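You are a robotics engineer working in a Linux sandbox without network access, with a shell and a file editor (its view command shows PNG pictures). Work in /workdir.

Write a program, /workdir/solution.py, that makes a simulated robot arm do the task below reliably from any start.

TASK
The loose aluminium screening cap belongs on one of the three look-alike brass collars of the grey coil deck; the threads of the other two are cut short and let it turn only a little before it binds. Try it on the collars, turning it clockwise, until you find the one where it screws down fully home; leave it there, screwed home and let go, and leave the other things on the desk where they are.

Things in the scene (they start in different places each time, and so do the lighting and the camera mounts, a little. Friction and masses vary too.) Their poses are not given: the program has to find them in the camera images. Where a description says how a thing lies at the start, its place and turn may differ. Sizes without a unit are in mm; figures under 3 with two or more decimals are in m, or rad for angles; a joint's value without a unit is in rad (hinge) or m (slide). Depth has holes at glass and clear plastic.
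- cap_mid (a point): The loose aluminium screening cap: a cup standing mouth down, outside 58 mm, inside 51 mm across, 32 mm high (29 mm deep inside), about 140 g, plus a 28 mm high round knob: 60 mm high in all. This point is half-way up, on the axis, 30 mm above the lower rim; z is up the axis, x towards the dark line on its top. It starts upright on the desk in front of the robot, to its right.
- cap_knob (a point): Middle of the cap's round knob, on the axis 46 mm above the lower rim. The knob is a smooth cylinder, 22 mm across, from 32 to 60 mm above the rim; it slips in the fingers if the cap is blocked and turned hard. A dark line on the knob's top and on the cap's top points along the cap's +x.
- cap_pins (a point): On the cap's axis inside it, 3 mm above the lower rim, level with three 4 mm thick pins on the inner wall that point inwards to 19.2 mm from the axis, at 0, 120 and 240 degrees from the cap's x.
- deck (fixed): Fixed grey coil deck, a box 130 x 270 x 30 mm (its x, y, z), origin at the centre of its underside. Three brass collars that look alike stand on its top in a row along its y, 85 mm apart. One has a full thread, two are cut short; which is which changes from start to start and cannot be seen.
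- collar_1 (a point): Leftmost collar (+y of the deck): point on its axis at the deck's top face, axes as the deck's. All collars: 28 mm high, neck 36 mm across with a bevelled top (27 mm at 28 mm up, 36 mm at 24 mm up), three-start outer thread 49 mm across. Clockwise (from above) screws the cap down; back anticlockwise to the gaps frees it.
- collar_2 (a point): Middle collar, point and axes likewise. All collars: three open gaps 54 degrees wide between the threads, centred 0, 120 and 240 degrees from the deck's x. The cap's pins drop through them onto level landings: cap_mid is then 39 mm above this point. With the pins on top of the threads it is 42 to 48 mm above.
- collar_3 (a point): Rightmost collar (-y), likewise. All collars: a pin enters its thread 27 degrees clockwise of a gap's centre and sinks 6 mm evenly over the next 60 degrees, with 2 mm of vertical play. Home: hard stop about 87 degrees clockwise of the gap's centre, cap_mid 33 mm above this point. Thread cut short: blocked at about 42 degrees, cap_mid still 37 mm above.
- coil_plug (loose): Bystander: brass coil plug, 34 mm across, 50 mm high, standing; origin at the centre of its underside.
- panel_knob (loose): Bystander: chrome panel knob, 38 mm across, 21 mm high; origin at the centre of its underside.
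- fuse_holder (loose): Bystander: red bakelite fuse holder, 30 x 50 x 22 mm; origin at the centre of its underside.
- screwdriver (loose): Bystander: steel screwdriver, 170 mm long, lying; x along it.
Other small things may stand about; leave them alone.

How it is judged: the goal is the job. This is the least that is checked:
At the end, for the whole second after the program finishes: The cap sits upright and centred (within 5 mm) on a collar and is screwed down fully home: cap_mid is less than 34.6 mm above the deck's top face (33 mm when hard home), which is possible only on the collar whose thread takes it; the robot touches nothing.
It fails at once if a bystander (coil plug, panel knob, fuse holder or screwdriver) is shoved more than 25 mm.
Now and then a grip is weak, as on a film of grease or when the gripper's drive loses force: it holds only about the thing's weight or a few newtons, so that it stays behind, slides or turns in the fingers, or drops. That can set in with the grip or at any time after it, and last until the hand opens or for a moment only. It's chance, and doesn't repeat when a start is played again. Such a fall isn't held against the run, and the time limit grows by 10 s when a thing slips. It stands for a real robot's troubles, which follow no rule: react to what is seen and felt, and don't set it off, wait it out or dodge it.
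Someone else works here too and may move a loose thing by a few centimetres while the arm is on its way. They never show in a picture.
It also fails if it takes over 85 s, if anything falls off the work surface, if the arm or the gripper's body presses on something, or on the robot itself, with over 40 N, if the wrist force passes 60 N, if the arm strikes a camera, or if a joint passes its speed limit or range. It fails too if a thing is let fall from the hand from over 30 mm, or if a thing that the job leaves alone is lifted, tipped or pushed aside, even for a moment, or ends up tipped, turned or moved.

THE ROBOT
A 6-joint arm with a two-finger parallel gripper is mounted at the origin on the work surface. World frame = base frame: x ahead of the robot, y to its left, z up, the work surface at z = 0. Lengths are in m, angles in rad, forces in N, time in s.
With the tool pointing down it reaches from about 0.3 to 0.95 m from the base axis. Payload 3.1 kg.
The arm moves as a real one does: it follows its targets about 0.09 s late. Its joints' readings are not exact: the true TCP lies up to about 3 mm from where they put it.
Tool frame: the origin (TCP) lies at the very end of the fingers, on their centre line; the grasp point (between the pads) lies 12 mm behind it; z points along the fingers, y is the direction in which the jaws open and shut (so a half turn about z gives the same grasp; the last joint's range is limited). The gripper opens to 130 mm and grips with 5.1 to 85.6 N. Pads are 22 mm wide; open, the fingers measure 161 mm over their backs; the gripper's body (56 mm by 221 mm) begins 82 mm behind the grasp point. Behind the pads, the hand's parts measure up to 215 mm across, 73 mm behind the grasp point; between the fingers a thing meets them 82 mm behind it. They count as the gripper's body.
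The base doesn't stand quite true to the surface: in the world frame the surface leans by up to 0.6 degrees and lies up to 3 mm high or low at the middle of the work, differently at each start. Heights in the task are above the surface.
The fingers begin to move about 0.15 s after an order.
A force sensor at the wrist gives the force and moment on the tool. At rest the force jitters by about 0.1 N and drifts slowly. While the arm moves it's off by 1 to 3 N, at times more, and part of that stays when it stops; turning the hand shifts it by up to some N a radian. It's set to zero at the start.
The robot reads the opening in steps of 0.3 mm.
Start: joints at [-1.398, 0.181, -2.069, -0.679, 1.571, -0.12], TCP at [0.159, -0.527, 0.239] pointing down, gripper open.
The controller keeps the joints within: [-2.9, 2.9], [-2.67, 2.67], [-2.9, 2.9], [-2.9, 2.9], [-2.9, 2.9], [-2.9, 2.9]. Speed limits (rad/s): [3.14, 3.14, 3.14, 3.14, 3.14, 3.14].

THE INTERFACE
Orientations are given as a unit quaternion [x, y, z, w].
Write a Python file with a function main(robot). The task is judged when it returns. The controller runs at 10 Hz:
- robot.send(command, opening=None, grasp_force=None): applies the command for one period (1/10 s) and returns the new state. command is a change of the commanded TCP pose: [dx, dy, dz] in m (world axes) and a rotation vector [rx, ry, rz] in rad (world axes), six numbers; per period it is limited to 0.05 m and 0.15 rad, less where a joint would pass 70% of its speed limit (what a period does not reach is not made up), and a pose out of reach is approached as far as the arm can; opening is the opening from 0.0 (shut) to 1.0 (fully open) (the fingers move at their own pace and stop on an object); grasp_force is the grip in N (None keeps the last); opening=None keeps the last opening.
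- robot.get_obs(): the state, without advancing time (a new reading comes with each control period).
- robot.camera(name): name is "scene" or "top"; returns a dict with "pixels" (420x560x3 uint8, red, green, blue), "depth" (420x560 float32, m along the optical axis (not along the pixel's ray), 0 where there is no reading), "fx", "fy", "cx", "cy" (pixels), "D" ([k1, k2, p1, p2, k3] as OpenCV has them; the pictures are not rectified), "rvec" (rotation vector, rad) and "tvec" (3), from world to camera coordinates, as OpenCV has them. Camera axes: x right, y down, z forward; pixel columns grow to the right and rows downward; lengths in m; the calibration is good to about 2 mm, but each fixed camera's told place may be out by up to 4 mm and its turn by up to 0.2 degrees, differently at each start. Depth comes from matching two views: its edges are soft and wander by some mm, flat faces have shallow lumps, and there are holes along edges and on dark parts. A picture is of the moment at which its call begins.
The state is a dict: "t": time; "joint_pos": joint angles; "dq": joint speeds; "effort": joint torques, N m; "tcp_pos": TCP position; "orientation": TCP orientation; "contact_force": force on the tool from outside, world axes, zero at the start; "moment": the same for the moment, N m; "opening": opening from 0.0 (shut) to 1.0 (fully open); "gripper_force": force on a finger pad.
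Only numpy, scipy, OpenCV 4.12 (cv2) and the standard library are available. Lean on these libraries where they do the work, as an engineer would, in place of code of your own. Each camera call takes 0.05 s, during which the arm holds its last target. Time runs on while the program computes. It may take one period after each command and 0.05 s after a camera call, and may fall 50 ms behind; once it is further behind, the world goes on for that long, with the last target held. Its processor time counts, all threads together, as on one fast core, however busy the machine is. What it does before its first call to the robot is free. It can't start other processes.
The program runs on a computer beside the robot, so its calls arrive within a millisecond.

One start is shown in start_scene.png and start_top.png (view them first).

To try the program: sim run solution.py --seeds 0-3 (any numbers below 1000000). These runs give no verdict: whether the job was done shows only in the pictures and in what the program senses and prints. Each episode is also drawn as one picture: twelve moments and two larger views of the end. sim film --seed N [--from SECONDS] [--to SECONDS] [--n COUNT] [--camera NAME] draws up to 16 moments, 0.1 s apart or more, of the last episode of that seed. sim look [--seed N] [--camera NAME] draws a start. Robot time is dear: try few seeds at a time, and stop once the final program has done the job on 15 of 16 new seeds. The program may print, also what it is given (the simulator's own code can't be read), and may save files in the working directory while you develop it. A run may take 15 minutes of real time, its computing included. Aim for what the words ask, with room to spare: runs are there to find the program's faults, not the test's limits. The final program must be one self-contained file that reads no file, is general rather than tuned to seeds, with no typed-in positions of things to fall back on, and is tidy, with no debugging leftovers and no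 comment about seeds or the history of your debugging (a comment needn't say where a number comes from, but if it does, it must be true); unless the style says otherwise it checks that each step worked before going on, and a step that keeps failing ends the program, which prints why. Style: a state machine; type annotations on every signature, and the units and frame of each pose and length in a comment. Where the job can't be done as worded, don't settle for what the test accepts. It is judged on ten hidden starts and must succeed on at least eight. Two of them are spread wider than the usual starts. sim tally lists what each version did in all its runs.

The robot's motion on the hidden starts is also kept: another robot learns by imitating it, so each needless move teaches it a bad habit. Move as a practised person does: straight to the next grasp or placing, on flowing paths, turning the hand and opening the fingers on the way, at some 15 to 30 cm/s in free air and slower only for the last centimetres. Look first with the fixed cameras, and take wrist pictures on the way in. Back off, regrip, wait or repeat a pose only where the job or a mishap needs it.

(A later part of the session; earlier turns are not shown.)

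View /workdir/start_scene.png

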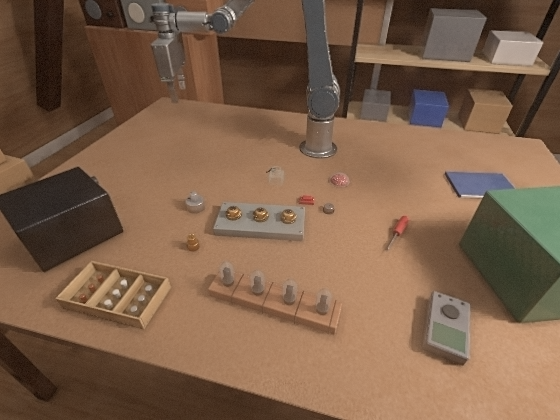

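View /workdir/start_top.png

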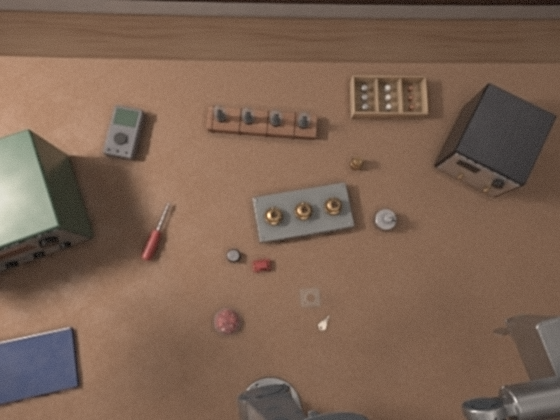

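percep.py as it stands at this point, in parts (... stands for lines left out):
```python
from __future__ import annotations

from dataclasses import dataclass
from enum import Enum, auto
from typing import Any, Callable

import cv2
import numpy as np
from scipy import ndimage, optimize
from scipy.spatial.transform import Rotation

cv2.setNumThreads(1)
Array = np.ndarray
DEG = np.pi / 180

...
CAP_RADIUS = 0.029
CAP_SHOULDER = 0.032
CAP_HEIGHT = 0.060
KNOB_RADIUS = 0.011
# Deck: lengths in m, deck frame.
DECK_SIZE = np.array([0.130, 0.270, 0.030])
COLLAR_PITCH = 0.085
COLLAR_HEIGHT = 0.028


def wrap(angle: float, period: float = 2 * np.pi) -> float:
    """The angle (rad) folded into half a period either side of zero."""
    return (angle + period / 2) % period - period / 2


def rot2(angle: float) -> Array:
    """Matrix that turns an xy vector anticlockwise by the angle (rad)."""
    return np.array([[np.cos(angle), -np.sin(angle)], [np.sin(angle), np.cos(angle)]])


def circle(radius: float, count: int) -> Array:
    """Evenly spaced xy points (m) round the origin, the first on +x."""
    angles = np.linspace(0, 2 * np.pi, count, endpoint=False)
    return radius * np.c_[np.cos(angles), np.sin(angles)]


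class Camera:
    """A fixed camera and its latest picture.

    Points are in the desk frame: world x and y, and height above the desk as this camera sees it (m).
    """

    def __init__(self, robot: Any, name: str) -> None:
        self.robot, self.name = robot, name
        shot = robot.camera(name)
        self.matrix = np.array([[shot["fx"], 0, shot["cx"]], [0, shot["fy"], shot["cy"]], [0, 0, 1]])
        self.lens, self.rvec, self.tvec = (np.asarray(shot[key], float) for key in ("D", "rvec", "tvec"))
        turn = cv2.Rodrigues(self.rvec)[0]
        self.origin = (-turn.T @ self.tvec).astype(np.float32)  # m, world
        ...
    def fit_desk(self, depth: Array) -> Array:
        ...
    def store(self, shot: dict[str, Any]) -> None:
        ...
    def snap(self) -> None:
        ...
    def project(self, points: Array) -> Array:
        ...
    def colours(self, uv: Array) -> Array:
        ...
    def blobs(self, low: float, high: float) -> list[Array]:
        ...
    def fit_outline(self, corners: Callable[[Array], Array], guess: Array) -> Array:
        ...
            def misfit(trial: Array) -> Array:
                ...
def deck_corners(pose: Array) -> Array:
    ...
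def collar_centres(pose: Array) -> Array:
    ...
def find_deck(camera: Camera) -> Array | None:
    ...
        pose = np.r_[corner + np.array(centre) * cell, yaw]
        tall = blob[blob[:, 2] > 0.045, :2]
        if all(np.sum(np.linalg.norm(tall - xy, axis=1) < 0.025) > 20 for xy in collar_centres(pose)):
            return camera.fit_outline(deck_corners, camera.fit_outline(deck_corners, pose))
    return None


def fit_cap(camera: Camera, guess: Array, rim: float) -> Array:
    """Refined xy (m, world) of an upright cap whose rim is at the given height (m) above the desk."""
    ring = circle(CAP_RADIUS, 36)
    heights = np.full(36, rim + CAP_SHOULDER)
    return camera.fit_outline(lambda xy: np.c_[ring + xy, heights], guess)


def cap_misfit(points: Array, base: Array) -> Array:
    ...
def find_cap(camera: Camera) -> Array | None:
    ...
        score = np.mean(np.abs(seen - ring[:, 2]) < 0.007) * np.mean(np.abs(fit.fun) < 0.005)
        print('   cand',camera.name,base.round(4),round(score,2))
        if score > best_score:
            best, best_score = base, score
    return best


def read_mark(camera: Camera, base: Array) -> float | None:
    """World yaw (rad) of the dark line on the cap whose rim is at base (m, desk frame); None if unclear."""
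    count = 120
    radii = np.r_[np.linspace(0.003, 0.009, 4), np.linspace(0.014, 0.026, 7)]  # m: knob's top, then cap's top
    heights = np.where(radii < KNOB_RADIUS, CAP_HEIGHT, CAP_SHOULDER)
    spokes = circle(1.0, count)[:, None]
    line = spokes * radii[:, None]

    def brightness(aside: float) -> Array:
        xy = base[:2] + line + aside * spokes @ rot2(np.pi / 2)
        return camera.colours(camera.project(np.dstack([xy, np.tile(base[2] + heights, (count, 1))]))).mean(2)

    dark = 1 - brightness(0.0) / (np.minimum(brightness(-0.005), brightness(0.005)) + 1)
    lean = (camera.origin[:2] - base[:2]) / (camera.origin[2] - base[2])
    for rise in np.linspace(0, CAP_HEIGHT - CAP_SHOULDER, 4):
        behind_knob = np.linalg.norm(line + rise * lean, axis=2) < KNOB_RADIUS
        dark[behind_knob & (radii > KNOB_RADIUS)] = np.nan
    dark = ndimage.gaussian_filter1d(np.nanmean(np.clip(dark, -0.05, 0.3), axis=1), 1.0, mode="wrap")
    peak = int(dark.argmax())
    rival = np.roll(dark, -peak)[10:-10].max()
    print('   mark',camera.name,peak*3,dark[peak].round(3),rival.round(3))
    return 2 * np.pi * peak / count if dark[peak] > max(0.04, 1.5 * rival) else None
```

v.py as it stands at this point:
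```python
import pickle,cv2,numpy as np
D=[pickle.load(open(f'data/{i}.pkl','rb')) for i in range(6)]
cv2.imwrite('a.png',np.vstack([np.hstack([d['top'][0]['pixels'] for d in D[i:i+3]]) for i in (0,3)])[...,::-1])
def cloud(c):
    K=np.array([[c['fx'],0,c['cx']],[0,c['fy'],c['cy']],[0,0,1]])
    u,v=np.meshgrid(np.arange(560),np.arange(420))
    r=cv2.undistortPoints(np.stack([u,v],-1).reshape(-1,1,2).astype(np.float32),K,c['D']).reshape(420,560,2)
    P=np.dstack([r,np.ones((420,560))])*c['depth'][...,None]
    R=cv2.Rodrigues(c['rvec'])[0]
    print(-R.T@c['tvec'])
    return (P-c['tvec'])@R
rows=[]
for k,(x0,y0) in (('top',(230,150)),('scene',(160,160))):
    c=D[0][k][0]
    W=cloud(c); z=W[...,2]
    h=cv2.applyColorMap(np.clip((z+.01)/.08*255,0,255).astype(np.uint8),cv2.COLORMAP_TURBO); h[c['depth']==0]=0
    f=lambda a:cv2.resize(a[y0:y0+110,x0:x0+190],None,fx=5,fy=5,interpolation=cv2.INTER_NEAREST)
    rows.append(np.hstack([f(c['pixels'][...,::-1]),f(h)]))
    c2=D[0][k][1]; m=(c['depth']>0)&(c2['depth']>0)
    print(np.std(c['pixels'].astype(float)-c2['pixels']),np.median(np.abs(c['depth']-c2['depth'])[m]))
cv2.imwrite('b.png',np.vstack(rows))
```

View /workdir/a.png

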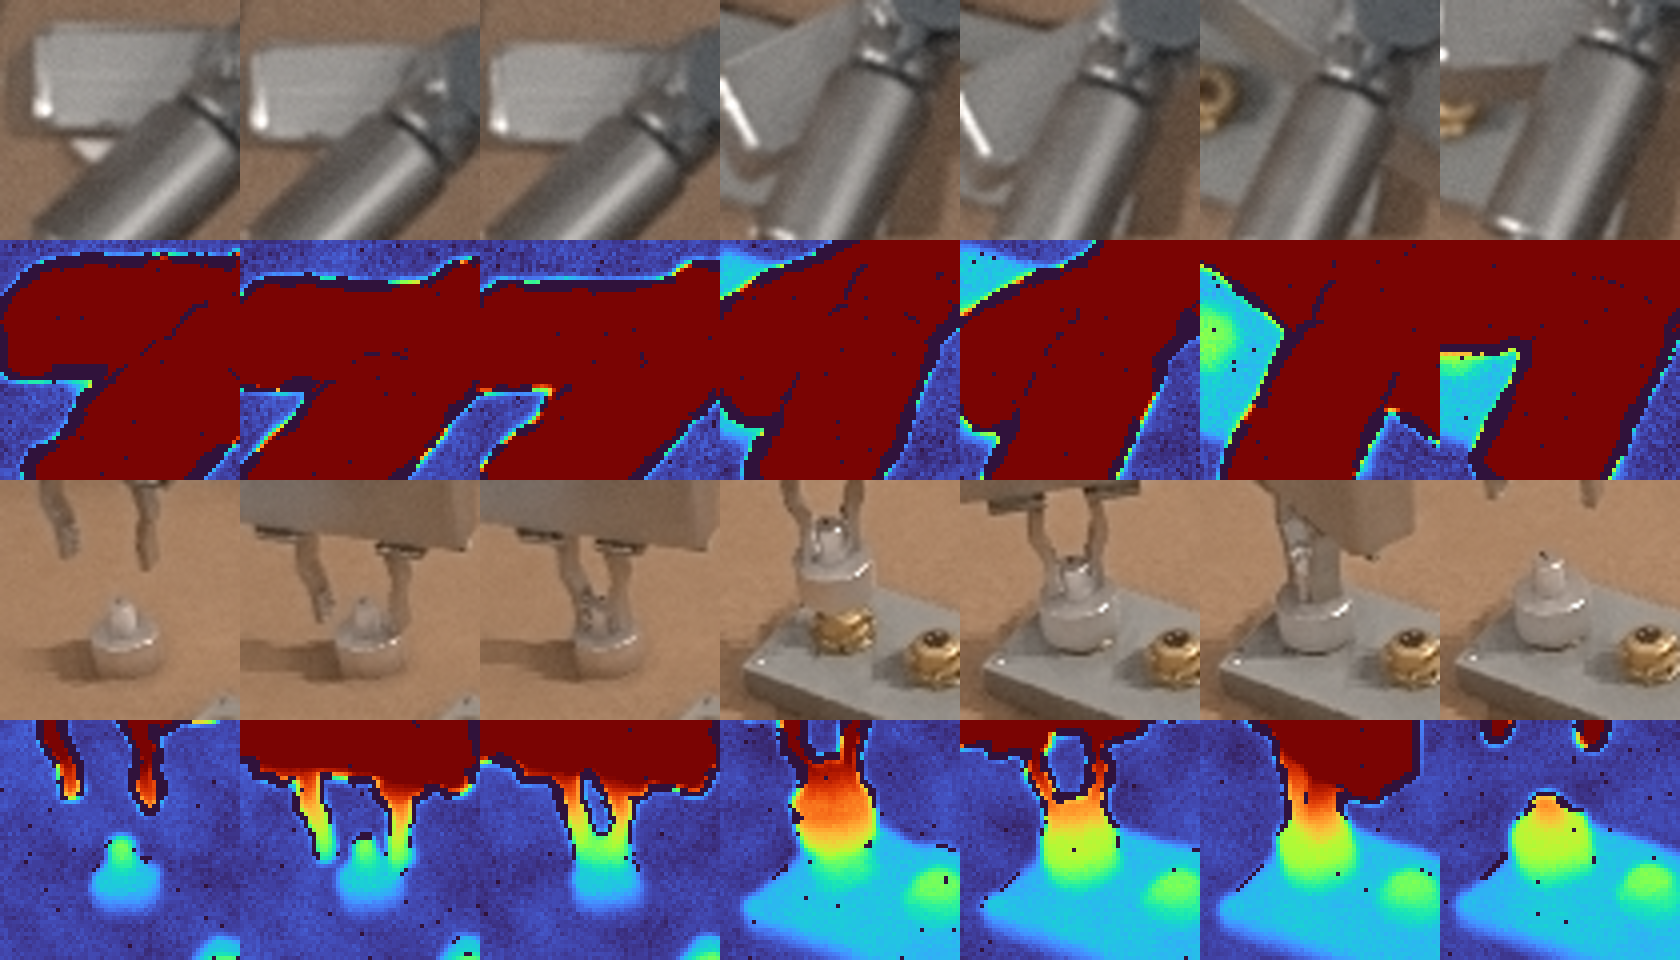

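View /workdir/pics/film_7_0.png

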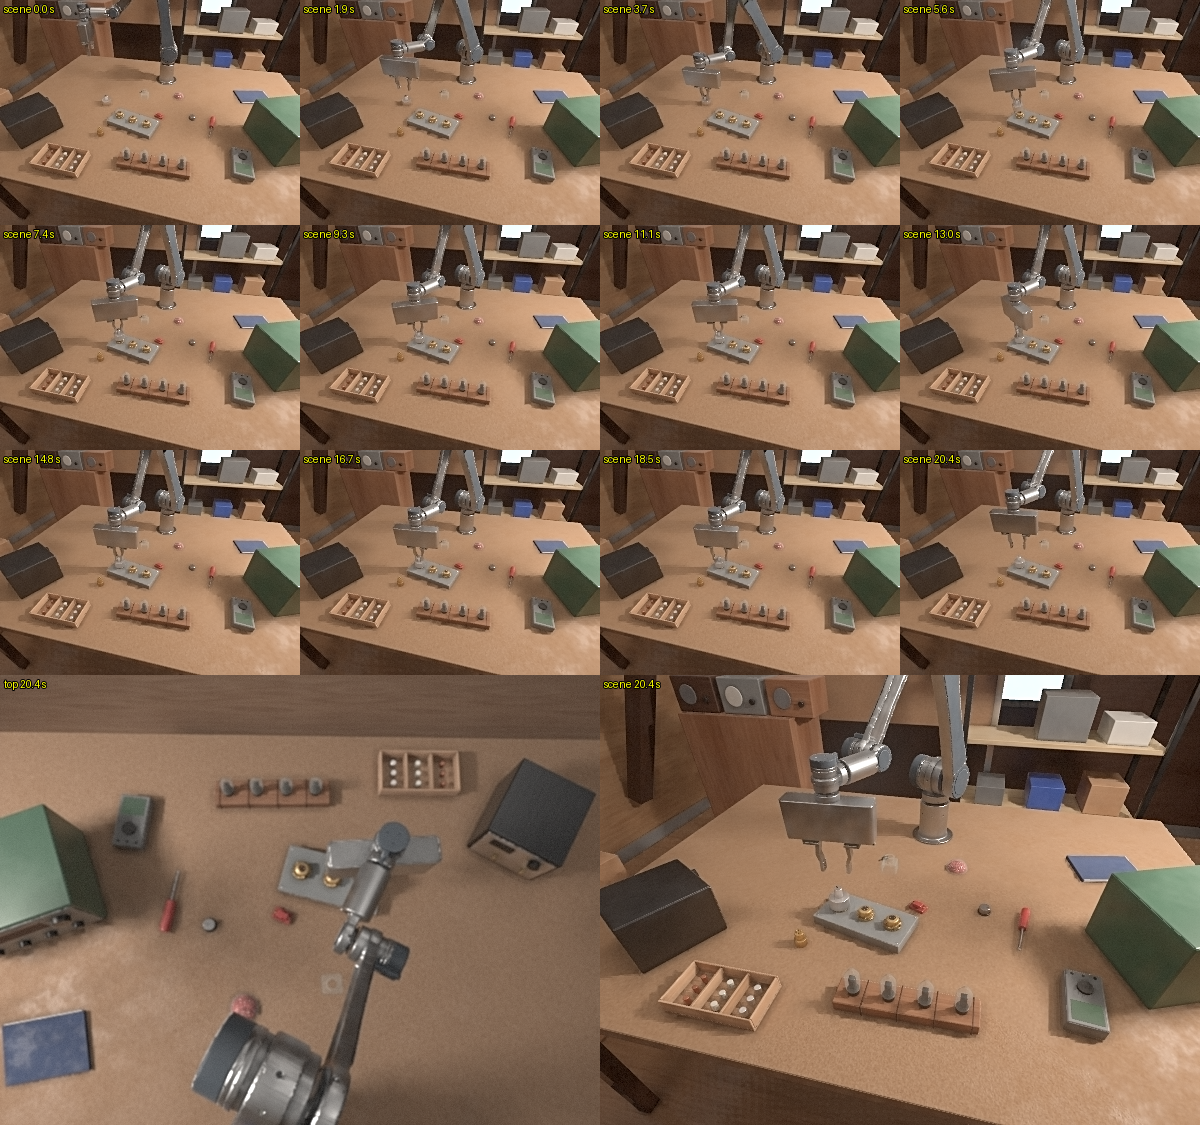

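```bash
cd /workdir; python - <<'E'
s=open('percep.py').read()
head=s[:s.index("def fit_cap(")]
head='''"""Screw the screening cap onto whichever of the three collars takes it fully home.

The fixed cameras find the deck, the cap and the line that shows where its pins are. The hand takes the
knob with the fingertips resting on the cap's top, so the TCP's height tells how far down the cap is.
On each collar the cap is pressed on lightly and turned until it blocks; its height then tells a short
thread from the full one.

Units are m, rad, N and s. Positions are in the world frame unless they are said to be in the desk frame
(world x and y, height above the desk). Yaw is about world z, anticlockwise seen from above.
"""
'''+head.replace("from dataclasses import dataclass\n","from collections import Counter\n").replace("Any, Callable","Any, Callable, Iterator").replace("import ndimage, optimize","import interpolate, ndimage, optimize")
head=head.replace("COLLAR_HEIGHT = 0.028\n",'''COLLAR_HEIGHT = 0.028
NECK_RADIUS = 0.018
THREAD_RADIUS = 0.0245
THREAD_HEIGHT = 0.017
# Height of the cap's rim above the desk (m) with the cap ...
RIM_HOME = 0.033  # screwed home
RIM_LANDED = 0.039  # on the landings
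RIM_ON_THREADS = 0.048  # on the highest part of the threads
RIM_CLEAR = 0.064  # just clear of a collar
RIM_CARRIED = 0.080  # on its way
HOME_SINK = 0.004  # m below the landings; only the full thread lets the cap sink further
SHORT_TURN = 42 * DEG  # rad from a gap's centre to the end of a short thread
PIN_PERIOD = 120 * DEG
# Hand.
FULL_OPENING = 0.130  # m
KNOB_OPENING = 0.046  # m: clears the knob, yet the fingertips still meet the cap's top
GRIP = 50.0  # N
PRESS = 7.0  # N, downwards while turning
BLOCK_TORQUE = 0.3  # N m about world z
WRIST_LEVER = 0.23  # m from the force sensor to the cap, along the tool
PERIOD = 0.1  # s
SPEED = 0.28  # m/s in free air
ACCELERATION = 0.7  # m/s^2
TURN_SPEED = 1.2  # rad/s in free air
MAX_TRIES = 4
''')
head=head.replace("def wrap(",'''class Failure(Exception):
    """The job cannot go on; the message says why."""


def wrap(''',1)
mark=s[s.index("def read_mark"):].replace("    print('   mark',camera.name,peak*3,dark[peak].round(3),rival.round(3))\n","")
mid='''def cylinder_distance(points: Array, base: Array, radius: float, height: float) -> Array:
    """Signed distances (m) of points from the top and wall of a cylinder standing at base (m, desk frame)."""
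    return np.maximum(np.linalg.norm(points[:, :2] - base[:2], axis=1) - radius, points[:, 2] - base[2] - height)


def cap_distance(points: Array, base: Array) -> Array:
    """Signed distances (m) of points from an upright cap with its rim's centre at base (m, desk frame)."""
    return np.minimum(cylinder_distance(points, base, CAP_RADIUS, CAP_SHOULDER),
                      cylinder_distance(points, base, KNOB_RADIUS, CAP_HEIGHT))


def deck_shift(camera: Camera, pose: Array) -> Array:
    """How far (m, world xy) this camera's depth puts the deck from the pose [x, y, yaw] (m, rad, world)."""
    points = camera.points[(camera.points[..., 2] > 0.008) & (camera.points[..., 2] < 0.07)]
    points = points[(np.abs((points[:, :2] - pose[:2]) @ rot2(pose[2])) < DECK_SIZE[:2] / 2 + 0.012).all(1)]

    def distance(shift: Array) -> Array:
        moved = points - np.r_[shift, 0]
        sides = (np.abs((moved[:, :2] - pose[:2]) @ rot2(pose[2])) - DECK_SIZE[:2] / 2).max(1)
        parts = [np.maximum(sides, moved[:, 2] - DECK_SIZE[2])]
        for xy in collar_centres(pose):
            parts.append(cylinder_distance(moved, np.r_[xy, DECK_SIZE[2]], NECK_RADIUS, COLLAR_HEIGHT))
            parts.append(cylinder_distance(moved, np.r_[xy, DECK_SIZE[2]], THREAD_RADIUS, THREAD_HEIGHT))
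        return np.min(parts, axis=0)

    return optimize.least_squares(distance, np.zeros(2), loss="soft_l1", f_scale=0.002, max_nfev=12).x


def fit_cap(camera: Camera, guess: Array) -> tuple[Array, float]:
    """Fit the cap to the depth near a guess of its rim's centre (m, desk frame); also a match from 0 to 1."""
    rows, cols = camera.points.shape[:2]
    col, row = np.clip(camera.project(guess + [0, 0, CAP_SHOULDER]), 25, [cols - 25, rows - 25]).astype(int)
    patch = camera.points[row - 25:row + 25, col - 25:col + 25].reshape(-1, 3)
    base = np.array(guess, float)
    for margin in (0.010, 0.005):  # m round the cap in which points count
        near = patch[(cap_distance(patch, base) < margin) & (patch[:, 2] > base[2] + 0.010)]
        if len(near) < 60:
            return base, 0.0
        fit = optimize.least_squares(lambda trial: cap_distance(near, trial), base,
                                     loss="soft_l1", f_scale=0.002, max_nfev=8)
        base = fit.x
    ring = np.c_[circle(0.022, 24) + base[:2], np.full(24, base[2] + CAP_SHOULDER)]
    u, v = np.clip(np.round(camera.project(ring)), 0, [cols - 1, rows - 1]).astype(int).T
    flat_top = np.mean(np.abs(camera.points[v, u, 2] - ring[:, 2]) < 0.005)
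    return base, float(flat_top * np.mean(np.abs(fit.fun) < 0.004))


def find_cap(camera: Camera, near: Array, within: float) -> Array | None:
    """Centre of the upright cap's rim (m, desk frame) within a distance (m) of an xy (m, world), or None."""
    best, best_match = None, 0.45
    for rim in (0.0, RIM_HOME + 0.003):  # on the desk; on the deck or a collar
        for knob in camera.blobs(rim + 0.045, rim + 0.085):
            centre = np.median(knob[:, :2], axis=0)
            if np.linalg.norm(centre - near) < within and np.std(knob[:, :2], axis=0).max() < 0.012:
                base, match = fit_cap(camera, np.r_[centre, rim])
                if match > best_match and base[2] > -0.006:
                    best, best_match = base, match
    return best


def sharpen_cap(camera: Camera, base: Array) -> Array:
    """The rim's centre (m, desk frame) from depth, improved by the outline of the cap's top in colour."""
    ring = np.c_[circle(CAP_RADIUS, 36), np.full(36, base[2] + CAP_SHOULDER)]
    outline = camera.fit_outline(lambda xy: ring + np.r_[xy, 0], base[:2])
    return np.r_[0.7 * outline + 0.3 * base[:2], base[2]]


'''
tail='''

class Arm:
    """The arm with its tool pointing down. Poses are TCP position (m, world) and yaw (rad) of the tool's x."""

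    def __init__(self, robot: Any) -> None:
        self.robot = robot
        self.obs = robot.get_obs()
        self.target = np.array(self.obs["tcp_pos"], float)  # m, world, as commanded
        self.attitude = Rotation.from_quat(self.obs["orientation"])  # world, as commanded
        self.yaw = float(self.attitude.as_euler("xyz")[2])  # rad, world, as commanded
        self.speed = 0.0  # m/s, as commanded
        self.force_zero, self.moment_zero = np.zeros(3), np.zeros(3)

    @property
    def position(self) -> Array:
        """Measured TCP position (m, world)."""
        return np.array(self.obs["tcp_pos"], float)

    @property
    def force(self) -> Array:
        """Force on the tool since the last tare (N, world)."""
        return self.obs["contact_force"] - self.force_zero

    @property
    def moment(self) -> Array:
        """Moment on the tool since the last tare (N m, world)."""
        return self.obs["moment"] - self.moment_zero

    @property
    def gap(self) -> float:
        """Distance between the pads (m)."""
        return self.obs["opening"] * FULL_OPENING

    def holds_knob(self) -> bool:
        """Whether the fingers have stopped on something as thick as the knob."""
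        return abs(self.gap - 2 * KNOB_RADIUS) < 0.004

    def tare(self) -> None:
        """Take the present force and moment as zero."""
        self.force_zero, self.moment_zero = np.array(self.obs["contact_force"]), np.array(self.obs["moment"])

    def step(self, position: Array, yaw: float, gap: float | None = None) -> None:
        """Command a pose (m, rad, world), and if given a finger gap (m), for one period."""
        attitude = Rotation.from_euler("xz", [np.pi, yaw])
        command = np.r_[position - self.target, (attitude * self.attitude.inv()).as_rotvec()]
        self.obs = self.robot.send(command, opening=None if gap is None else gap / FULL_OPENING, grasp_force=GRIP)
        self.speed = float(np.linalg.norm(command[:3])) / PERIOD
        self.target, self.attitude, self.yaw = np.array(position, float), attitude, yaw

    def glide(self, corners: list[Array], yaw: float, end_speed: float = 0.0,
              gap: float | None = None) -> Iterator[float]:
        """Move along a curve that rounds the corners (m, world) and ends on the last, turning to yaw (rad).

        Yields the length still to go (m) after each period; end_speed is in m/s and gap in m.
        """
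        control = np.array([self.target, *corners])
        degree = min(2, len(corners))
        knots = np.r_[np.zeros(degree), np.linspace(0, 1, len(control) - degree + 1), np.ones(degree)]
        path = interpolate.BSpline(knots, control, degree)(np.linspace(0, 1, 200))
        chords = np.diff(path, axis=0)
        lengths = np.linalg.norm(chords, axis=1) + 1e-9
        run = np.r_[0, np.cumsum(lengths)]
        bend = np.r_[0, np.linalg.norm(np.diff(chords / lengths[:, None], axis=0), axis=1) / lengths[1:], 0]
        yaws = self.yaw + (yaw - self.yaw) * (1 - np.cos(np.pi * run / run[-1])) / 2
        limit = np.minimum(np.sqrt(ACCELERATION / (bend + 1e-6)), TURN_SPEED / (np.abs(np.gradient(yaws, run)) + 1e-6))
        limit = np.minimum(limit, SPEED)
        limit[0], limit[-1] = self.speed, end_speed
        speed = np.sqrt((limit ** 2 + 2 * ACCELERATION * np.abs(run[:, None] - run)).min(1))
        times = np.r_[0, np.cumsum(2 * lengths / (speed[:-1] + speed[1:]))]
        ticks = np.linspace(0, times[-1], int(np.ceil(times[-1] / PERIOD)) + 1)[1:]
        for *position, heading, done in interpolate.interp1d(times, np.c_[path, yaws, run], axis=0)(ticks):
            self.step(np.array(position), heading, gap)
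            yield run[-1] - done

    def move(self, corners: list[Array], yaw: float, gap: float | None = None) -> None:
        """Glide to the last of the corners (m, world) and the yaw (rad), and stop there."""
        for _ in self.glide(corners, yaw, gap=gap):
            pass

    def comply(self, rise: float, turn: float = 0.0) -> None:
        """Rise (m) and turn (rad) for one period while giving way to side loads.

        These are read from the moment, which turning the hand upsets far less than the force.
        """
        side = np.array([-self.moment[1], self.moment[0]]) / WRIST_LEVER  # N, world
        side -= np.clip(side, -0.6, 0.6)
        self.step(self.target + np.r_[np.clip(1.5e-4 * side, -0.001, 0.001), rise], self.yaw + turn)

    def press(self, turn: float = 0.0, rise: float = 0.0) -> None:
        """Keep the cap pressed down for one period while turning (rad); rise (m) is what the thread should give."""
        slack = 0.0003 if self.force[2] < 2.0 else 0.0
        self.comply(rise - slack + float(np.clip(6e-5 * (self.force[2] - PRESS), -0.001, 0.002)), turn)

    def set_fingers(self, gap: float) -> None:
        """Move the fingers towards a gap (m) and return once they have got there or stopped on something."""
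        for count in range(12):
            before = self.gap
            self.step(self.target, self.yaw, gap)
            if abs(self.gap - gap) < 0.010 or (count >= 2 and abs(self.gap - before) < 0.0005):
                return


class State(Enum):
    SURVEY = auto()
    REACH = auto()
    GRASP = auto()
    CARRY = auto()
    SEAT = auto()
    SCREW = auto()
    UNSCREW = auto()
    REGRIP = auto()
    RECOVER = auto()
    RELEASE = auto()
    DONE = auto()


class Job:
    """The state machine: each state is a method that returns the next state."""

    def __init__(self, robot: Any) -> None:
        self.top, self.scene = Camera(robot, "top"), Camera(robot, "scene")
        self.arm = Arm(robot)
        self.plane = (self.top.plane + self.scene.plane) / 2  # desk z = a x + b y + c (m, world)
        self.split = np.zeros(3)  # m, world: the scene camera sees things this far off, the top one minus this
        self.collars = np.zeros((3, 2))  # m, world xy
        self.deck_yaw = 0.0  # rad, world
        self.untried = [0, 1, 2]  # collars not yet known to be short
        self.collar = 0  # the one being tried
        self.clutter = np.zeros((0, 3))  # m, desk frame: points on everything but the cap
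        self.cap = np.zeros(3)  # m, desk frame: centre of the rim where the cap last stood
        self.mark = 0.0  # rad, world: yaw of the cap's line where it last stood
        self.on_collar = False
        self.entry_yaw = 0.0  # rad, world: hand yaw at which the held cap's pins are over the gaps
        self.aim = np.zeros(2)  # m, world: from a collar to where the TCP centres the held cap on it
        self.height_error = 0.0  # m: reckoned minus true height of the fingertips above the desk
        self.landing = RIM_LANDED  # m above the desk: the rim's reckoned height on this collar's landings
        self.setbacks: Counter[str] = Counter()

    def run(self) -> None:
        """Step through the states until the job is done."""
        handlers = {State.SURVEY: self.survey, State.REACH: self.reach, State.GRASP: self.grasp,
                    State.CARRY: self.carry, State.SEAT: self.seat, State.SCREW: self.screw,
                    State.UNSCREW: self.unscrew, State.REGRIP: self.regrip, State.RECOVER: self.recover,
                    State.RELEASE: self.release}
        state = State.SURVEY
        while state is not State.DONE:
            state = handlers[state]()

    def setback(self, reason: str) -> None:
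        """Note that a step failed, and give up if it keeps doing so."""
        self.setbacks[reason] += 1
        print(f"{self.arm.obs['t']:.1f} s: {reason}")
        if self.setbacks[reason] >= MAX_TRIES:
            raise Failure(f"{reason}, {MAX_TRIES} times")

    def tcp_for(self, xy: Array, rim: float) -> Array:
        """TCP position (m, world) that holds the cap at xy (m, world) with its rim that high (m) above the desk."""
        return np.r_[xy, self.plane @ np.r_[xy, 1] + rim + CAP_SHOULDER + self.height_error]

    def rim(self) -> float:
        """Height (m) above the desk of the rim of a cap whose top is at the fingertips."""
        position = self.arm.position
        return float(position[2] - self.tcp_for(position[:2], 0.0)[2])

    def look_from_top(self, near: Array, within: float) -> bool:
        """Update the cap's place and line from the top picture, searching round an xy (m, world)."""
        base = find_cap(self.top, near, within)
        if base is None:
            return False
        base = sharpen_cap(self.top, base)
        mark = read_mark(self.top, base)
        self.cap, self.mark = base + self.split, self.mark if mark is None else mark
        return True

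    def look_from_front(self, near: Array, within: float) -> Array | None:
        """The rim's centre (m, desk frame) in a new scene picture, searching round an xy (m, world)."""
        self.scene.snap()
        base = find_cap(self.scene, near, within)
        return None if base is None else base - self.split

    def grasp_yaw(self) -> float:
        """Hand yaw (rad, world) that clears the clutter and shows the scene camera the knob between the fingers."""
        sight = self.scene.origin[:2] - self.cap[:2]
        facing = float(np.arctan2(sight[1], sight[0]))
        around = self.clutter[np.linalg.norm(self.clutter[:, :2] - self.cap[:2], axis=1) < 0.14] - self.cap

        def clashes(yaw: float) -> int:
            across, along = np.abs(around[:, :2] @ rot2(yaw)).T
            fingers = (across < 0.020) & (along < 0.050) & (around[:, 2] > CAP_SHOULDER - 0.005)
            body = (across < 0.043) & (along < 0.125) & (around[:, 2] > CAP_SHOULDER + 0.070)
            return int(np.sum(fingers | body)) // 4

        return min((facing + turn * DEG for turn in (-25, 0, -45, 25, 45, -70, -90)), key=clashes)

    def carry_height(self, start: Array, end: Array) -> float:
        """Height (m) above the desk at which the rim clears all between two xy (m, world)."""
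        way, offsets = end - start, self.clutter[:, :2] - start
        share = np.clip(offsets @ way / (way @ way + 1e-9), 0, 1)
        below = self.clutter[np.linalg.norm(offsets - share[:, None] * way, axis=1) < 0.05, 2]
        return max(RIM_CARRIED, float(below.max(initial=0.0)) + 0.015)

    def survey(self) -> State:
        """Find the deck and the cap before the arm hides them."""
        deck = find_deck(self.top)
        if deck is not None:
            self.split = np.r_[deck_shift(self.scene, deck) / 2, 0]
        if deck is None or not self.look_from_top(np.zeros(2), 0.95):
            self.setback("the deck or the cap was not seen")
            self.top.snap()
            return State.SURVEY
        self.collars, self.deck_yaw = collar_centres(deck) + self.split[:2], float(deck[2])
        points = self.top.points[(self.top.points[..., 2] > 0.02) & (self.top.points[..., 2] < 0.22)] + self.split
        self.clutter = points[np.linalg.norm(points[:, :2] - self.cap[:2], axis=1) > CAP_RADIUS + 0.008]
        return State.REACH

    def reach(self) -> State:
        """Bring the open fingers round the knob, checking on the way that the cap has not been moved."""
        xy, rim = self.cap[:2], self.cap[2]
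        above = self.tcp_for(xy, np.clip(self.rim(), rim + 0.045, rim + 0.100))
        corners = [above, self.tcp_for(xy, rim + 0.035), self.tcp_for(xy, rim + 0.007)]
        looks = [0.130, 0.055]  # m still to go
        for to_go in self.arm.glide(corners, self.grasp_yaw(), 0.02, KNOB_OPENING):
            if looks and to_go < looks[0]:
                looks = [distance for distance in looks if distance <= to_go]
                seen = self.look_from_front(xy, 0.12)
                if seen is not None and np.linalg.norm(seen[:2] - xy) > 0.008:
                    self.setback("the cap has been moved")
                    self.cap = np.r_[seen[:2], rim]
                    self.top.snap()
                    self.look_from_top(seen[:2], 0.02)
                    return State.REACH
        return State.GRASP

    def grasp(self) -> State:
        """Lower the fingertips onto the cap's top and close them on the knob."""
        arm = self.arm
        arm.step(arm.target - [0, 0, 0.0015], arm.yaw)
        arm.tare()
        while arm.force[2] < 3.5:
            if self.rim() < self.cap[2] - 0.012:
                self.setback("the fingers missed the cap")
                return State.RECOVER
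            arm.step(arm.target - [0, 0, 0.0012], arm.yaw)
        if self.cap[2] < 0.010:
            self.height_error += self.rim()
        arm.step(np.r_[arm.target[:2], arm.position[2]], arm.yaw, 0.0)
        arm.set_fingers(0.0)
        if not arm.holds_knob():
            self.setback("the fingers missed the knob")
            return State.RECOVER
        self.entry_yaw = arm.yaw + wrap(self.deck_yaw - self.mark, PIN_PERIOD)
        return State.SCREW if self.on_collar else State.CARRY

    def carry(self) -> State:
        """Take the cap in one arc to just above the nearest collar still to be tried."""
        arm = self.arm
        start = arm.target[:2]
        self.collar = min(self.untried, key=lambda index: np.linalg.norm(self.collars[index] - start))
        end = self.collars[self.collar] + self.aim
        height = self.carry_height(start, end)
        corners = [self.tcp_for(start, max(self.rim(), height - 0.035)), self.tcp_for(start, height),
                   self.tcp_for(0.75 * start + 0.25 * end, height), self.tcp_for(0.25 * start + 0.75 * end, height),
                   self.tcp_for(end, height), self.tcp_for(end, RIM_CLEAR)]
        for _ in arm.glide(corners, self.entry_yaw, 0.025):
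            if not arm.holds_knob():
                self.setback("the cap slipped out of the fingers")
                return State.RECOVER
        return State.SEAT

    def seat(self) -> State:
        """Lower the cap over the collar, letting the bevel centre it, until it rests on its pins."""
        arm = self.arm
        arm.step(arm.target - [0, 0, 0.0025], arm.yaw)
        arm.tare()
        resting = 0
        for _ in range(60):
            before = self.rim()
            if arm.force[2] < 2.5:
                arm.comply(-0.0025 if before > RIM_LANDED + 0.006 else -0.0012)
            else:
                arm.press()
            resting = resting + 1 if arm.force[2] > 4.5 and before - self.rim() < 0.0003 else 0
            if resting >= (1 if self.rim() < RIM_LANDED + 0.002 else 6) or self.rim() < RIM_HOME - 0.004:
                break
        if not arm.holds_knob() or self.rim() < RIM_HOME:
            self.setback("the cap did not meet the collar")
            return State.RECOVER
        if self.rim() > RIM_ON_THREADS + 0.003:
            return self.realign()
        self.on_collar = True
        self.landing = self.rim() if self.rim() < RIM_LANDED + 0.002 else RIM_LANDED
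        return State.SCREW

    def realign(self) -> State:
        """The hand stopped too high: look whether the cap hangs low in the fingers or is off centre."""
        self.setback("the cap stopped high on the collar")
        arm, collar = self.arm, self.collars[self.collar]
        self.scene.snap()
        fits = [fit_cap(self.scene, np.r_[collar, rim] + self.split) for rim in (RIM_LANDED, self.rim())]
        base = max(fits, key=lambda fit: fit[1])[0] - self.split
        if base[2] < RIM_ON_THREADS + 0.002:
            self.on_collar, self.landing = True, RIM_LANDED
            return State.REGRIP
        end = arm.position[:2] + np.clip(collar - base[:2], -0.008, 0.008)
        self.aim = end - collar
        height = max(RIM_CLEAR, self.rim() + 0.007)
        arm.move([self.tcp_for(arm.target[:2], height), self.tcp_for(end, height)], arm.yaw)
        return State.SEAT

    def screw(self) -> State:
        """Turn clockwise until the cap blocks, then tell from its height whether it is home."""
        arm = self.arm
        level, level_yaw = self.rim(), arm.yaw  # m above the desk and rad, world, when the cap last sank
        while arm.moment[2] < BLOCK_TORQUE:
            if self.rim() < level - 0.0008:
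                level, level_yaw = self.rim(), arm.yaw
            if level_yaw - arm.yaw > 70 * DEG or arm.obs["joint_pos"][5] > 2.6 or not arm.holds_knob():
                self.setback("the cap turned no further, but no stop was felt")
                return State.REGRIP
            arm.press(-5 * DEG)
        arm.press(4 * DEG)  # takes back the command's lead, so the knob is not wrung
        for _ in range(10):
            if arm.force[2] > 3.0:
                break
            arm.press()
        return State.RELEASE if self.rim() < self.landing - HOME_SINK else State.UNSCREW

    def unscrew(self) -> State:
        """Turn back from the end of a short thread to the gaps and feel that the cap lifts free."""
        arm = self.arm
        for count in range(6):
            arm.press(SHORT_TURN / 6, 0.0008 if count < 3 else 0.0)
        seated, seated_xy = self.rim(), arm.position[:2]
        while self.rim() < seated + 0.004:
            arm.comply(0.002)
            if arm.force[2] < -12.0:
                self.setback("the pins were still in the thread")
                arm.step(self.tcp_for(arm.target[:2], seated), arm.yaw)
                return State.SCREW
        self.entry_yaw, self.aim = arm.yaw, seated_xy - self.collars[self.collar]
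        self.untried = [index for index in self.untried if index != self.collar]
        if not self.untried:
            self.setback("no collar took the cap home")
            self.untried = [index for index in range(3) if index != self.collar]
        return State.CARRY

    def regrip(self) -> State:
        """Let go of the cap on its collar and wind the hand back for a fresh grip."""
        arm = self.arm
        self.cap = np.r_[self.collars[self.collar], RIM_HOME]
        arm.set_fingers(KNOB_OPENING)
        arm.move([arm.position + [0, 0, 0.005]], self.grasp_yaw())
        return State.GRASP

    def recover(self) -> State:
        """Open the hand and find the cap again, moving out of the top camera's way only if need be."""
        arm = self.arm
        here = arm.target[:2]
        stood = self.collars[self.collar] if self.on_collar else self.cap[:2]
        arm.move([self.tcp_for(here, max(self.rim() + 0.010, self.cap[2] + 0.050))], arm.yaw, KNOB_OPENING)
        seen = self.look_from_front(here, 0.3)
        if seen is None or np.linalg.norm(seen[:2] - self.cap[:2]) > 0.008:
            arm.move([self.tcp_for(here, 0.16), self.tcp_for(0.38 * rot2(-35 * DEG) @ here / np.linalg.norm(here), 0.18)], arm.yaw)
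            self.top.snap()
            while not self.look_from_top(here, 0.4):
                self.setback("the cap was not seen standing upright")
                arm.step(arm.target, arm.yaw)
                self.top.snap()
        distances = np.linalg.norm(self.collars - self.cap[:2], axis=1)
        self.on_collar = bool(distances.min() < 0.008)
        if self.on_collar:
            self.collar = int(distances.argmin())
        return State.REACH

    def release(self) -> State:
        """Let go, lift the hand clear and see that the cap has stayed on its collar."""
        arm, collar = self.arm, self.collars[self.collar]
        arm.set_fingers(KNOB_OPENING)
        arm.move([arm.target + [0, 0, 0.070]], arm.yaw)
        self.scene.snap()
        base, match = fit_cap(self.scene, np.r_[collar, RIM_HOME] + self.split)
        print('final', (base - self.split - np.r_[collar, 0]).round(4), match)
        return State.DONE


def main(robot: Any) -> None:
    """Do the job, or say why it could not be done."""
    try:
        Job(robot).run()
    except Failure as failure:
        print(f"Giving up: {failure}")
'''
open('solution.py','w').write(head+mid+mark+tail)
E
cat > harness.py <<'E'

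import pickle
class Rec:
    def __init__(s,r): s.r=r; s.log=[]; s.pics=[]; s.state=''; s.job=None
    def get_obs(s): return s.r.get_obs()
    def camera(s,n):
        c=s.r.camera(n); s.pics.append((n,s.state,s.job.arm.obs if s.job else None,c)); return c
    def send(s,c,**k):
        o=s.r.send(c,**k); a=s.job.arm; s.log.append((s.state,a.target+c[:3],a.yaw+c[5],o,a.force_zero,a.moment_zero)); return o
def main(robot):
    np.set_printoptions(suppress=True)
    r=Rec(robot); j=Job(r); r.job=j
    def wrapm(n):
        f=getattr(j,n)
        def g():
            r.state=n; y0=j.arm.yaw; k=len(r.log); out=f(); a=j.arm
            fz=[(l[3]['contact_force']-l[4])[2] for l in r.log[k:]] or [0]
            ex=''
            if n=='survey': ex='cap %s mark %.0f split %s deck %s %.0f'%((j.cap*1e3).round(1),j.mark/DEG,(j.split*1e3).round(1),j.collars[1].round(3),j.deck_yaw/DEG)
            elif n=='grasp': ex='herr %.1f gap %.1f e %s'%(j.height_error*1e3,a.gap*1e3,((a.position-a.target)*1e3).round(1))
            elif n in('seat','screw','unscrew'): ex='c%d off %s Fz %.0f..%.0f'%(j.collar,((a.position[:2]-j.collars[j.collar])*1e3).round(1),min(fz),max(fz))
            if n not in('reach','carry'): print('%5.1f %-8s rim %.1f yaw %.0f (%+.0f) gf %.0f'%(a.obs['t'],n,j.rim()*1e3,a.yaw/DEG,(a.yaw-y0)/DEG,a.obs['gripper_force']),ex)
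            return out
        setattr(j,n,g)
    for st in State:
        if st is not State.DONE: wrapm(st.name.lower())
    try: j.run()
    except Failure as e: print('GIVE UP',e)
    finally:
        tag='%05d'%(abs(r.pics[0][3]['tvec'][0])*1e6%1e5); print('tag',tag)
        pickle.dump((r.log,r.pics),open('/workdir/data/r%s.pk'%tag,'wb'))
E
cat > show.py <<'E'
import pickle,sys,numpy as np
from scipy.spatial.transform import Rotation as R
np.set_printoptions(suppress=True)
log,_=pickle.load(open('data/r%s.pk'%sys.argv[1],'rb'))
for s,p,y,o,f,m in log:
    if float(sys.argv[2])<=o['t']<=float(sys.argv[3]):
        e=np.degrees((R.from_quat(o['orientation'])*R.from_euler('xz',[np.pi,y]).inv()).as_rotvec())
        print(s[:5],'%.2f'%o['t'],(o['tcp_pos']*1e3).round(1),((o['tcp_pos']-p)*1e3).round(1),'y%.0f'%np.degrees(y),e.round(1),'F',(o['contact_force']-f).round(1),(o['moment']-m).round(2),'%.1f %.0f'%(o['opening']*130,o['gripper_force']))
E
cat > t3.py <<'E'
import pickle,time
import solution as s
from solution import *
class R:
    def __init__(s,d): s.d=d; s.i={'top':-1,'scene':-1}
    def camera(s,n): s.i[n]+=1; return s.d[n][s.i[n]%len(s.d[n])]
    def get_obs(s): return s.d['obs']
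f=s.fit_cap
def g(c,q):
    r=f(c,q); print('   ',c.name,r[0].round(4),round(r[1],2)); return r
s.fit_cap=g
for i in range(6):
    j=Job(R(pickle.load(open(f'data/{i}.pkl','rb')))); j.survey(); t=time.process_time()
    print(i,j.cap.round(4),j.split.round(4),((j.look_from_front(j.cap[:2],.12)-j.cap)*1e3).round(1),time.process_time()-t)
E
python t3.py
```

```text
    top [ 0.5873 -0.0268  0.0081] 0.6
    top [ 0.5638 -0.1092  0.0083] 0.65
    top [ 0.5452 -0.1907  0.0075] 0.53
    top [ 0.4123 -0.3369  0.0011] 0.85
    top [0.4202 0.556  0.0316] 0.05
    top [0.396  0.691  0.0336] 0.16
    scene [ 0.4114 -0.3345 -0.0014] 0.62
0 [ 0.4113 -0.336   0.0011] [ 0.001  -0.0009  0.    ] [-0.9  2.4 -2.5] 0.007331983000000042
    top [0.5432 0.0763 0.006 ] 0.54
    top [0.5237 0.1604 0.0086] 0.6
    top [0.5057 0.2428 0.0049] 0.43
    top [ 0.3797 -0.2486 -0.0007] 0.79
    scene [ 3.817e-01 -2.539e-01  1.000e-04] 0.75
1 [ 0.3806 -0.2503 -0.0007] [ 0.0015 -0.0017  0.    ] [-0.4 -1.9  0.8] 0.007668452999999964
    top [ 0.6117 -0.2366  0.0007] 0.67
    top [0.5553 0.1113 0.0055] 0.55
    top [0.5362 0.0229 0.0036] 0.41
    top [ 0.5207 -0.0556  0.0067] 0.56
    scene [ 6.029e-01 -2.333e-01 -6.000e-04] 0.76
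2 [ 0.606  -0.2349  0.0007] [-0.0025 -0.0005  0.    ] [-0.6  2.1 -1.3] 0.007955643000000068
    top [ 0.6962 -0.1454  0.0031] 0.38
    top [0.6887 0.0238 0.0099] 0.33
    top [ 0.6889 -0.0642  0.0061] 0.43
    top [ 4.235e-01 -2.428e-01 -3.000e-04] 0.92
    top [0.4213 0.5535 0.03  ] 0.07
    scene [ 0.4239 -0.2398 -0.0014] 0.8
3 [ 4.235e-01 -2.421e-01 -3.000e-04] [0.0009 0.0004 0.    ] [-0.4  1.9 -1.1] 0.007593193000000165
    top [0.6259 0.2194 0.0056] 0.41
    top [0.6075 0.1374 0.0024] 0.49
    top [0.5941 0.0554 0.0085] 0.46
    top [ 0.4326 -0.2365 -0.0012] 0.82
    scene [ 0.4261 -0.2366 -0.0018] 0.72
4 [ 0.4291 -0.2351 -0.0012] [-0.0015 -0.0005  0.    ] [-1.5 -0.9 -0.6] 0.00769193300000004
    top [0.6261 0.2467 0.0075] 0.58
    top [0.6142 0.159  0.0074] 0.57
    top [0.6062 0.078  0.0045] 0.35
    top [ 0.5711 -0.3227 -0.0015] 0.84
    scene [ 0.5736 -0.3224 -0.0006] 0.7
5 [ 0.5711 -0.3232 -0.0015] [ 0.     -0.0013  0.    ] [2.5 2.1 0.9] 0.007877442999999928
```

```bash
cd /workdir; python - <<'E'
s=open('solution.py').read()
i=s.index("    ring = np.c_[circle(0.022"); j=s.index("def find_cap(")
s=s[:i]+'''
    def share_level_with_top(radius: float) -> float:
        ring = np.c_[circle(radius, 24) + base[:2], np.full(24, base[2] + CAP_SHOULDER)]
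        u, v = np.clip(np.round(camera.project(ring)), 0, [cols - 1, rows - 1]).astype(int).T
        return float(np.mean(np.abs(camera.points[v, u, 2] - ring[:, 2]) < (0.006 if radius < CAP_RADIUS else 0.016)))

    # A collar on the deck looks like the knob on the cap, but lacks the drop all round.
    shoulder = share_level_with_top(0.022) * (1 - share_level_with_top(0.042))
    return base, shoulder * float(np.mean(np.abs(fit.fun) < 0.004))


'''+s[j:]
s=s.replace("None, 0.45","None, 0.4")
open('solution.py','w').write(s)
E
python t3.py | grep -v ' 0.0$'; cat > go.sh <<'E'
cat solution.py harness.py > dev.py; sim run dev.py --seeds $1
E
sh go.sh 0-3
```

```text
    top [ 0.4123 -0.3369  0.0011] 0.89
    top [0.4202 0.556  0.0316] 0.05
    top [0.396  0.691  0.0336] 0.15
    scene [ 0.4114 -0.3345 -0.0014] 0.46
0 [ 0.4113 -0.336   0.0011] [ 0.001  -0.0009  0.    ] [-0.9  2.4 -2.5] 0.007224292999999937
    top [0.5237 0.1604 0.0086] 0.03
    top [ 0.3797 -0.2486 -0.0007] 0.83
    scene [ 3.817e-01 -2.539e-01  1.000e-04] 0.62
1 [ 0.3806 -0.2503 -0.0007] [ 0.0015 -0.0017  0.    ] [-0.4 -1.9  0.8] 0.00753062300000007
    top [ 0.6117 -0.2366  0.0007] 0.71
    scene [ 6.029e-01 -2.333e-01 -6.000e-04] 0.6
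2 [ 0.606  -0.2349  0.0007] [-0.0025 -0.0005  0.    ] [-0.6  2.1 -1.3] 0.0077594629999999665
    top [ 0.6962 -0.1454  0.0031] 0.02
    top [0.6887 0.0238 0.0099] 0.02
    top [ 0.6889 -0.0642  0.0061] 0.02
    top [ 4.235e-01 -2.428e-01 -3.000e-04] 0.92
    top [0.4213 0.5535 0.03  ] 0.06
    scene [ 0.4239 -0.2398 -0.0014] 0.6
3 [ 4.235e-01 -2.421e-01 -3.000e-04] [0.0009 0.0004 0.    ] [-0.4  1.9 -1.1] 0.007569113000000183
    top [ 0.4326 -0.2365 -0.0012] 0.9
    scene [ 0.4261 -0.2366 -0.0018] 0.63
4 [ 0.4291 -0.2351 -0.0012] [-0.0015 -0.0005  0.    ] [-1.5 -0.9 -0.6] 0.007423512999999993
    top [0.6062 0.078  0.0045] 0.02
    top [ 0.5711 -0.3227 -0.0015] 0.84
    scene [ 0.5736 -0.3224 -0.0006] 0.58
5 [ 0.5711 -0.3232 -0.0015] [ 0.     -0.0013  0.    ] [2.5 2.1 0.9] 0.007648423000000015
seed 0: ran (16.12 s, 0.07 s of it while the program computed)
  peaks (forces smoothed over 0.04 s; joint_speed as a share of its limit): {'wrist_N': 13.31, 'joint_speed': 0.39}
  printed:
      0.1 survey   rim 203.3 yaw -73 (+0) gf 0 cap [ 411.4 -336.1    0.8] mark 198 split [ 1. -1.  0.] deck [ 0.566 -0.109] -14
      3.9 grasp    rim 0.1 yaw 4 (+0) gf 50 herr -2.0 gap 21.2 e [-0.6 -2.   0.1]
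      7.1 seat     rim 38.8 yaw 32 (+0) gf 53 c0 off [0.8 0.7] Fz -2..13
      8.2 screw    rim 37.9 yaw -14 (-46) gf 51 c0 off [-0.9  2.8] Fz -1..15
      9.2 unscrew  rim 44.8 yaw 28 (+42) gf 51 c0 off [-1.3  1.9] Fz -0..11
     11.8 seat     rim 38.8 yaw 28 (+0) gf 52 c1 off [-0.   1.3] Fz -0..9
     13.8 screw    rim 32.8 yaw -63 (-91) gf 52 c1 off [-0.1  4.6] Fz 0..13
    final [0.0005 0.001  0.0329] 0.5206953642384106
     14.8 release  rim 99.6 yaw -63 (+0) gf 0 
    tag 27745
seed 1: ran (54.43 s, 0.07 s of it while the program computed)
  peaks (forces smoothed over 0.04 s; joint_speed as a share of its limit): {'wrist_N': 32.54, 'joint_speed': 0.4}
  printed:
      0.1 survey   rim 202.0 yaw -73 (+0) gf 0 cap [ 380.7 -250.1   -0.6] mark 270 split [ 1.6 -1.5  0. ] deck [0.525 0.162] 13
      3.7 grasp    rim 3.6 yaw 0 (+0) gf 50 herr 2.7 gap 20.9 e [ 1.5 -0.8  3.6]
      7.7 seat     rim 41.5 yaw -17 (+0) gf 50 c0 off [ 1.1 -1.4] Fz -2..14
      8.8 screw    rim 40.6 yaw -63 (-46) gf 50 c0 off [-0.2 -0.9] Fz -1..8
      9.8 unscrew  rim 47.5 yaw -21 (+42) gf 50 c0 off [-1.7 -0.8] Fz 0..13
     12.7 seat     rim 41.4 yaw -21 (+0) gf 50 c1 off [ 0.3 -1.3] Fz 0..12
     13.7 screw    rim 40.8 yaw -62 (-41) gf 50 c1 off [-0.8 -0.7] Fz -2..8
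     14.7 unscrew  rim 47.4 yaw -20 (+42) gf 50 c1 off [-1.9 -0.9] Fz -1..12
     17.6 seat     rim 41.3 yaw -20 (+0) gf 50 c2 off [ 0.3 -1.3] Fz -1..11
     19.6 screw    rim 35.6 yaw -111 (-91) gf 50 c2 off [-0.3 -0.4] Fz 1..9
    20.6 s: the pins were still in the thread
     20.7 unscrew  rim 42.3 yaw -69 (+42) gf 50 c2 off [-2.6 -1. ] Fz -24..15
     21.8 screw    rim 36.0 yaw -115 (-46) gf 50 c2 off [0.3 0.9] Fz -7..6
    22.8 s: the pins were still in the thread
     22.9 unscrew  rim 42.3 yaw -73 (+42) gf 50 c2 off [-2.6 -0.3] Fz -24..18
     24.0 screw    rim 36.6 yaw -119 (-46) gf 50 c2 off [0.8 1.5] Fz -7..5
    25.0 s: the pins were still in the thread
     25.1 unscrew  rim 42.4 yaw -77 (+42) gf 50 c2 off [-2.7  0.8] Fz -25..20
     25.6 screw    rim 40.0 yaw -73 (+4) gf 50 c2 off [-0.2  2.1] Fz -0..5
    26.6 s: no collar took the cap home
     26.6 unscrew  rim 47.3 yaw -31 (+42) gf 50 c2 off [-3.2  1.8] Fz -0..18
     29.5 seat     rim 41.4 yaw -31 (+0) gf 50 c1 off [-1.7 -0.2] Fz 0..12
     30.6 screw    rim 41.0 yaw -77 (-46) gf 50 c1 off [-1.   2.1] Fz -1..9
     31.6 unscrew  rim 47.2 yaw -35 (+42) gf 50 c1 off [-4.3  1.3] Fz -0..13
     34.3 seat     rim 51.0 yaw -35 (+0) gf 50 c0 off [-0.3  1.4] Fz -0..16
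    36.7 s: the cap turned no further, but no stop was felt
     36.7 screw    rim 42.0 yaw -155 (-120) gf 50 c0 off [1.5 1. ] Fz -0..17
     39.1 regrip   rim 48.5 yaw -18 (+136) gf 0 
     40.6 grasp    rim 41.4 yaw -18 (+0) gf 50 herr 2.7 gap 21.2 e [ 0.4 -2.1  3.1]
     41.8 screw    rim 39.6 yaw -64 (-46) gf 50 c0 off [ 1.5 -3.1] Fz -1..6
    42.8 s: no collar took the cap home
     42.8 unscrew  rim 45.7 yaw -22 (+42) gf 50 c0 off [ 0.9 -1.9] Fz -2..13
     45.3 seat     rim 40.9 yaw -22 (+0) gf 50 c1 off [ 4.  -2.8] Fz -1..12
     46.6 screw    rim 39.4 yaw -68 (-46) gf 50 c1 off [ 0.9 -3. ] Fz 1..11
     47.6 unscrew  rim 46.9 yaw -26 (+42) gf 50 c1 off [ 0.4 -2.3] Fz -0..11
     50.2 seat     rim 40.6 yaw -26 (+0) gf 50 c2 off [ 2.9 -2.2] Fz -0..10
     52.1 screw    rim 35.0 yaw -112 (-86) gf 50 c2 off [-1.1 -3.2] Fz 0..11
    final [ 0.0012 -0.001   0.0331] 0.5615304834054834
     53.1 release  rim 102.4 yaw -112 (+0) gf 0 
    tag 40744
seed 2: ran (16.62 s, 0.07 s of it while the program computed)
  peaks (forces smoothed over 0.04 s; joint_speed as a share of its limit): {'wrist_N': 13.2, 'joint_speed': 0.39}; upsets: ['cap was moved 19 mm at 2.0 s']
  printed:
      0.1 survey   rim 209.4 yaw -73 (+0) gf 0 cap [ 605.9 -235.     0.7] mark 309 split [-2.6 -0.5  0. ] deck [0.534 0.028] -12
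    2.2 s: the cap has been moved
      4.5 grasp    rim 0.0 yaw 8 (+0) gf 50 herr -0.4 gap 21.2 e [-1.3 -3.1  0. ]
      7.6 seat     rim 38.1 yaw 48 (+0) gf 51 c0 off [-0.4 -1.5] Fz -2..9
      8.7 screw    rim 37.0 yaw 2 (-46) gf 52 c0 off [-2.7  0.7] Fz 0..15
      9.7 unscrew  rim 43.7 yaw 44 (+42) gf 50 c0 off [-2.8 -2. ] Fz -0..9
     12.4 seat     rim 37.9 yaw 44 (+0) gf 52 c1 off [-1.4 -2.3] Fz 0..13
     14.3 screw    rim 32.3 yaw -42 (-86) gf 52 c1 off [-1.9  4.1] Fz 0..14
    final [0.0004 0.0014 0.0318] 0.6669730392156862
     15.3 release  rim 98.4 yaw -42 (+0) gf 0 
    tag 03948
seed 3: ran (18.17 s, 0.07 s of it while the program computed)
  peaks (forces smoothed over 0.04 s; joint_speed as a share of its limit): {'wrist_N': 26.63, 'joint_speed': 0.43}; upsets: ['cap was moved 25 mm at 1.0 s']
  printed:
      0.1 survey   rim 207.0 yaw -73 (+0) gf 0 cap [ 423.5 -242.    -1.1] mark 174 split [0.8 0.7 0. ] deck [ 0.693 -0.059] 2
    1.7 s: the cap has been moved
      4.2 grasp    rim 3.6 yaw -0 (+0) gf 50 herr -0.8 gap 20.9 e [-1.7 -2.6  3.6]
    8.0 s: the cap stopped high on the collar
      8.0 seat     rim 52.5 yaw -52 (+0) gf 50 c0 off [-1.3 -0.4] Fz -2..12
      9.2 regrip   rim 57.6 yaw 4 (+56) gf 0 
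     11.5 grasp    rim 42.0 yaw 4 (+0) gf 50 herr -0.8 gap 21.2 e [-0.6 -0.1  2.6]
     13.3 screw    rim 35.9 yaw -77 (-81) gf 49 c0 off [-2.   6.9] Fz -0..7
    14.4 s: the pins were still in the thread
     14.5 unscrew  rim 42.4 yaw -35 (+42) gf 50 c0 off [-6.3  5.4] Fz -19..15
     15.8 screw    rim 34.1 yaw -81 (-46) gf 13 c0 off [-0.8  7.5] Fz -4..4
    final [-0.      0.0015  0.0328] 0.6737147595356552
     16.8 release  rim 100.6 yaw -81 (+0) gf 0 
    tag 32907
seed 0 drawn, picture: /workdir/pics/film_11_0.png
seed 1 drawn, picture: /workdir/pics/film_11_1.png
seed 2 drawn, picture: /workdir/pics/film_11_2.png
seed 3 drawn, picture: /workdir/pics/film_11_3.png
4 run
```

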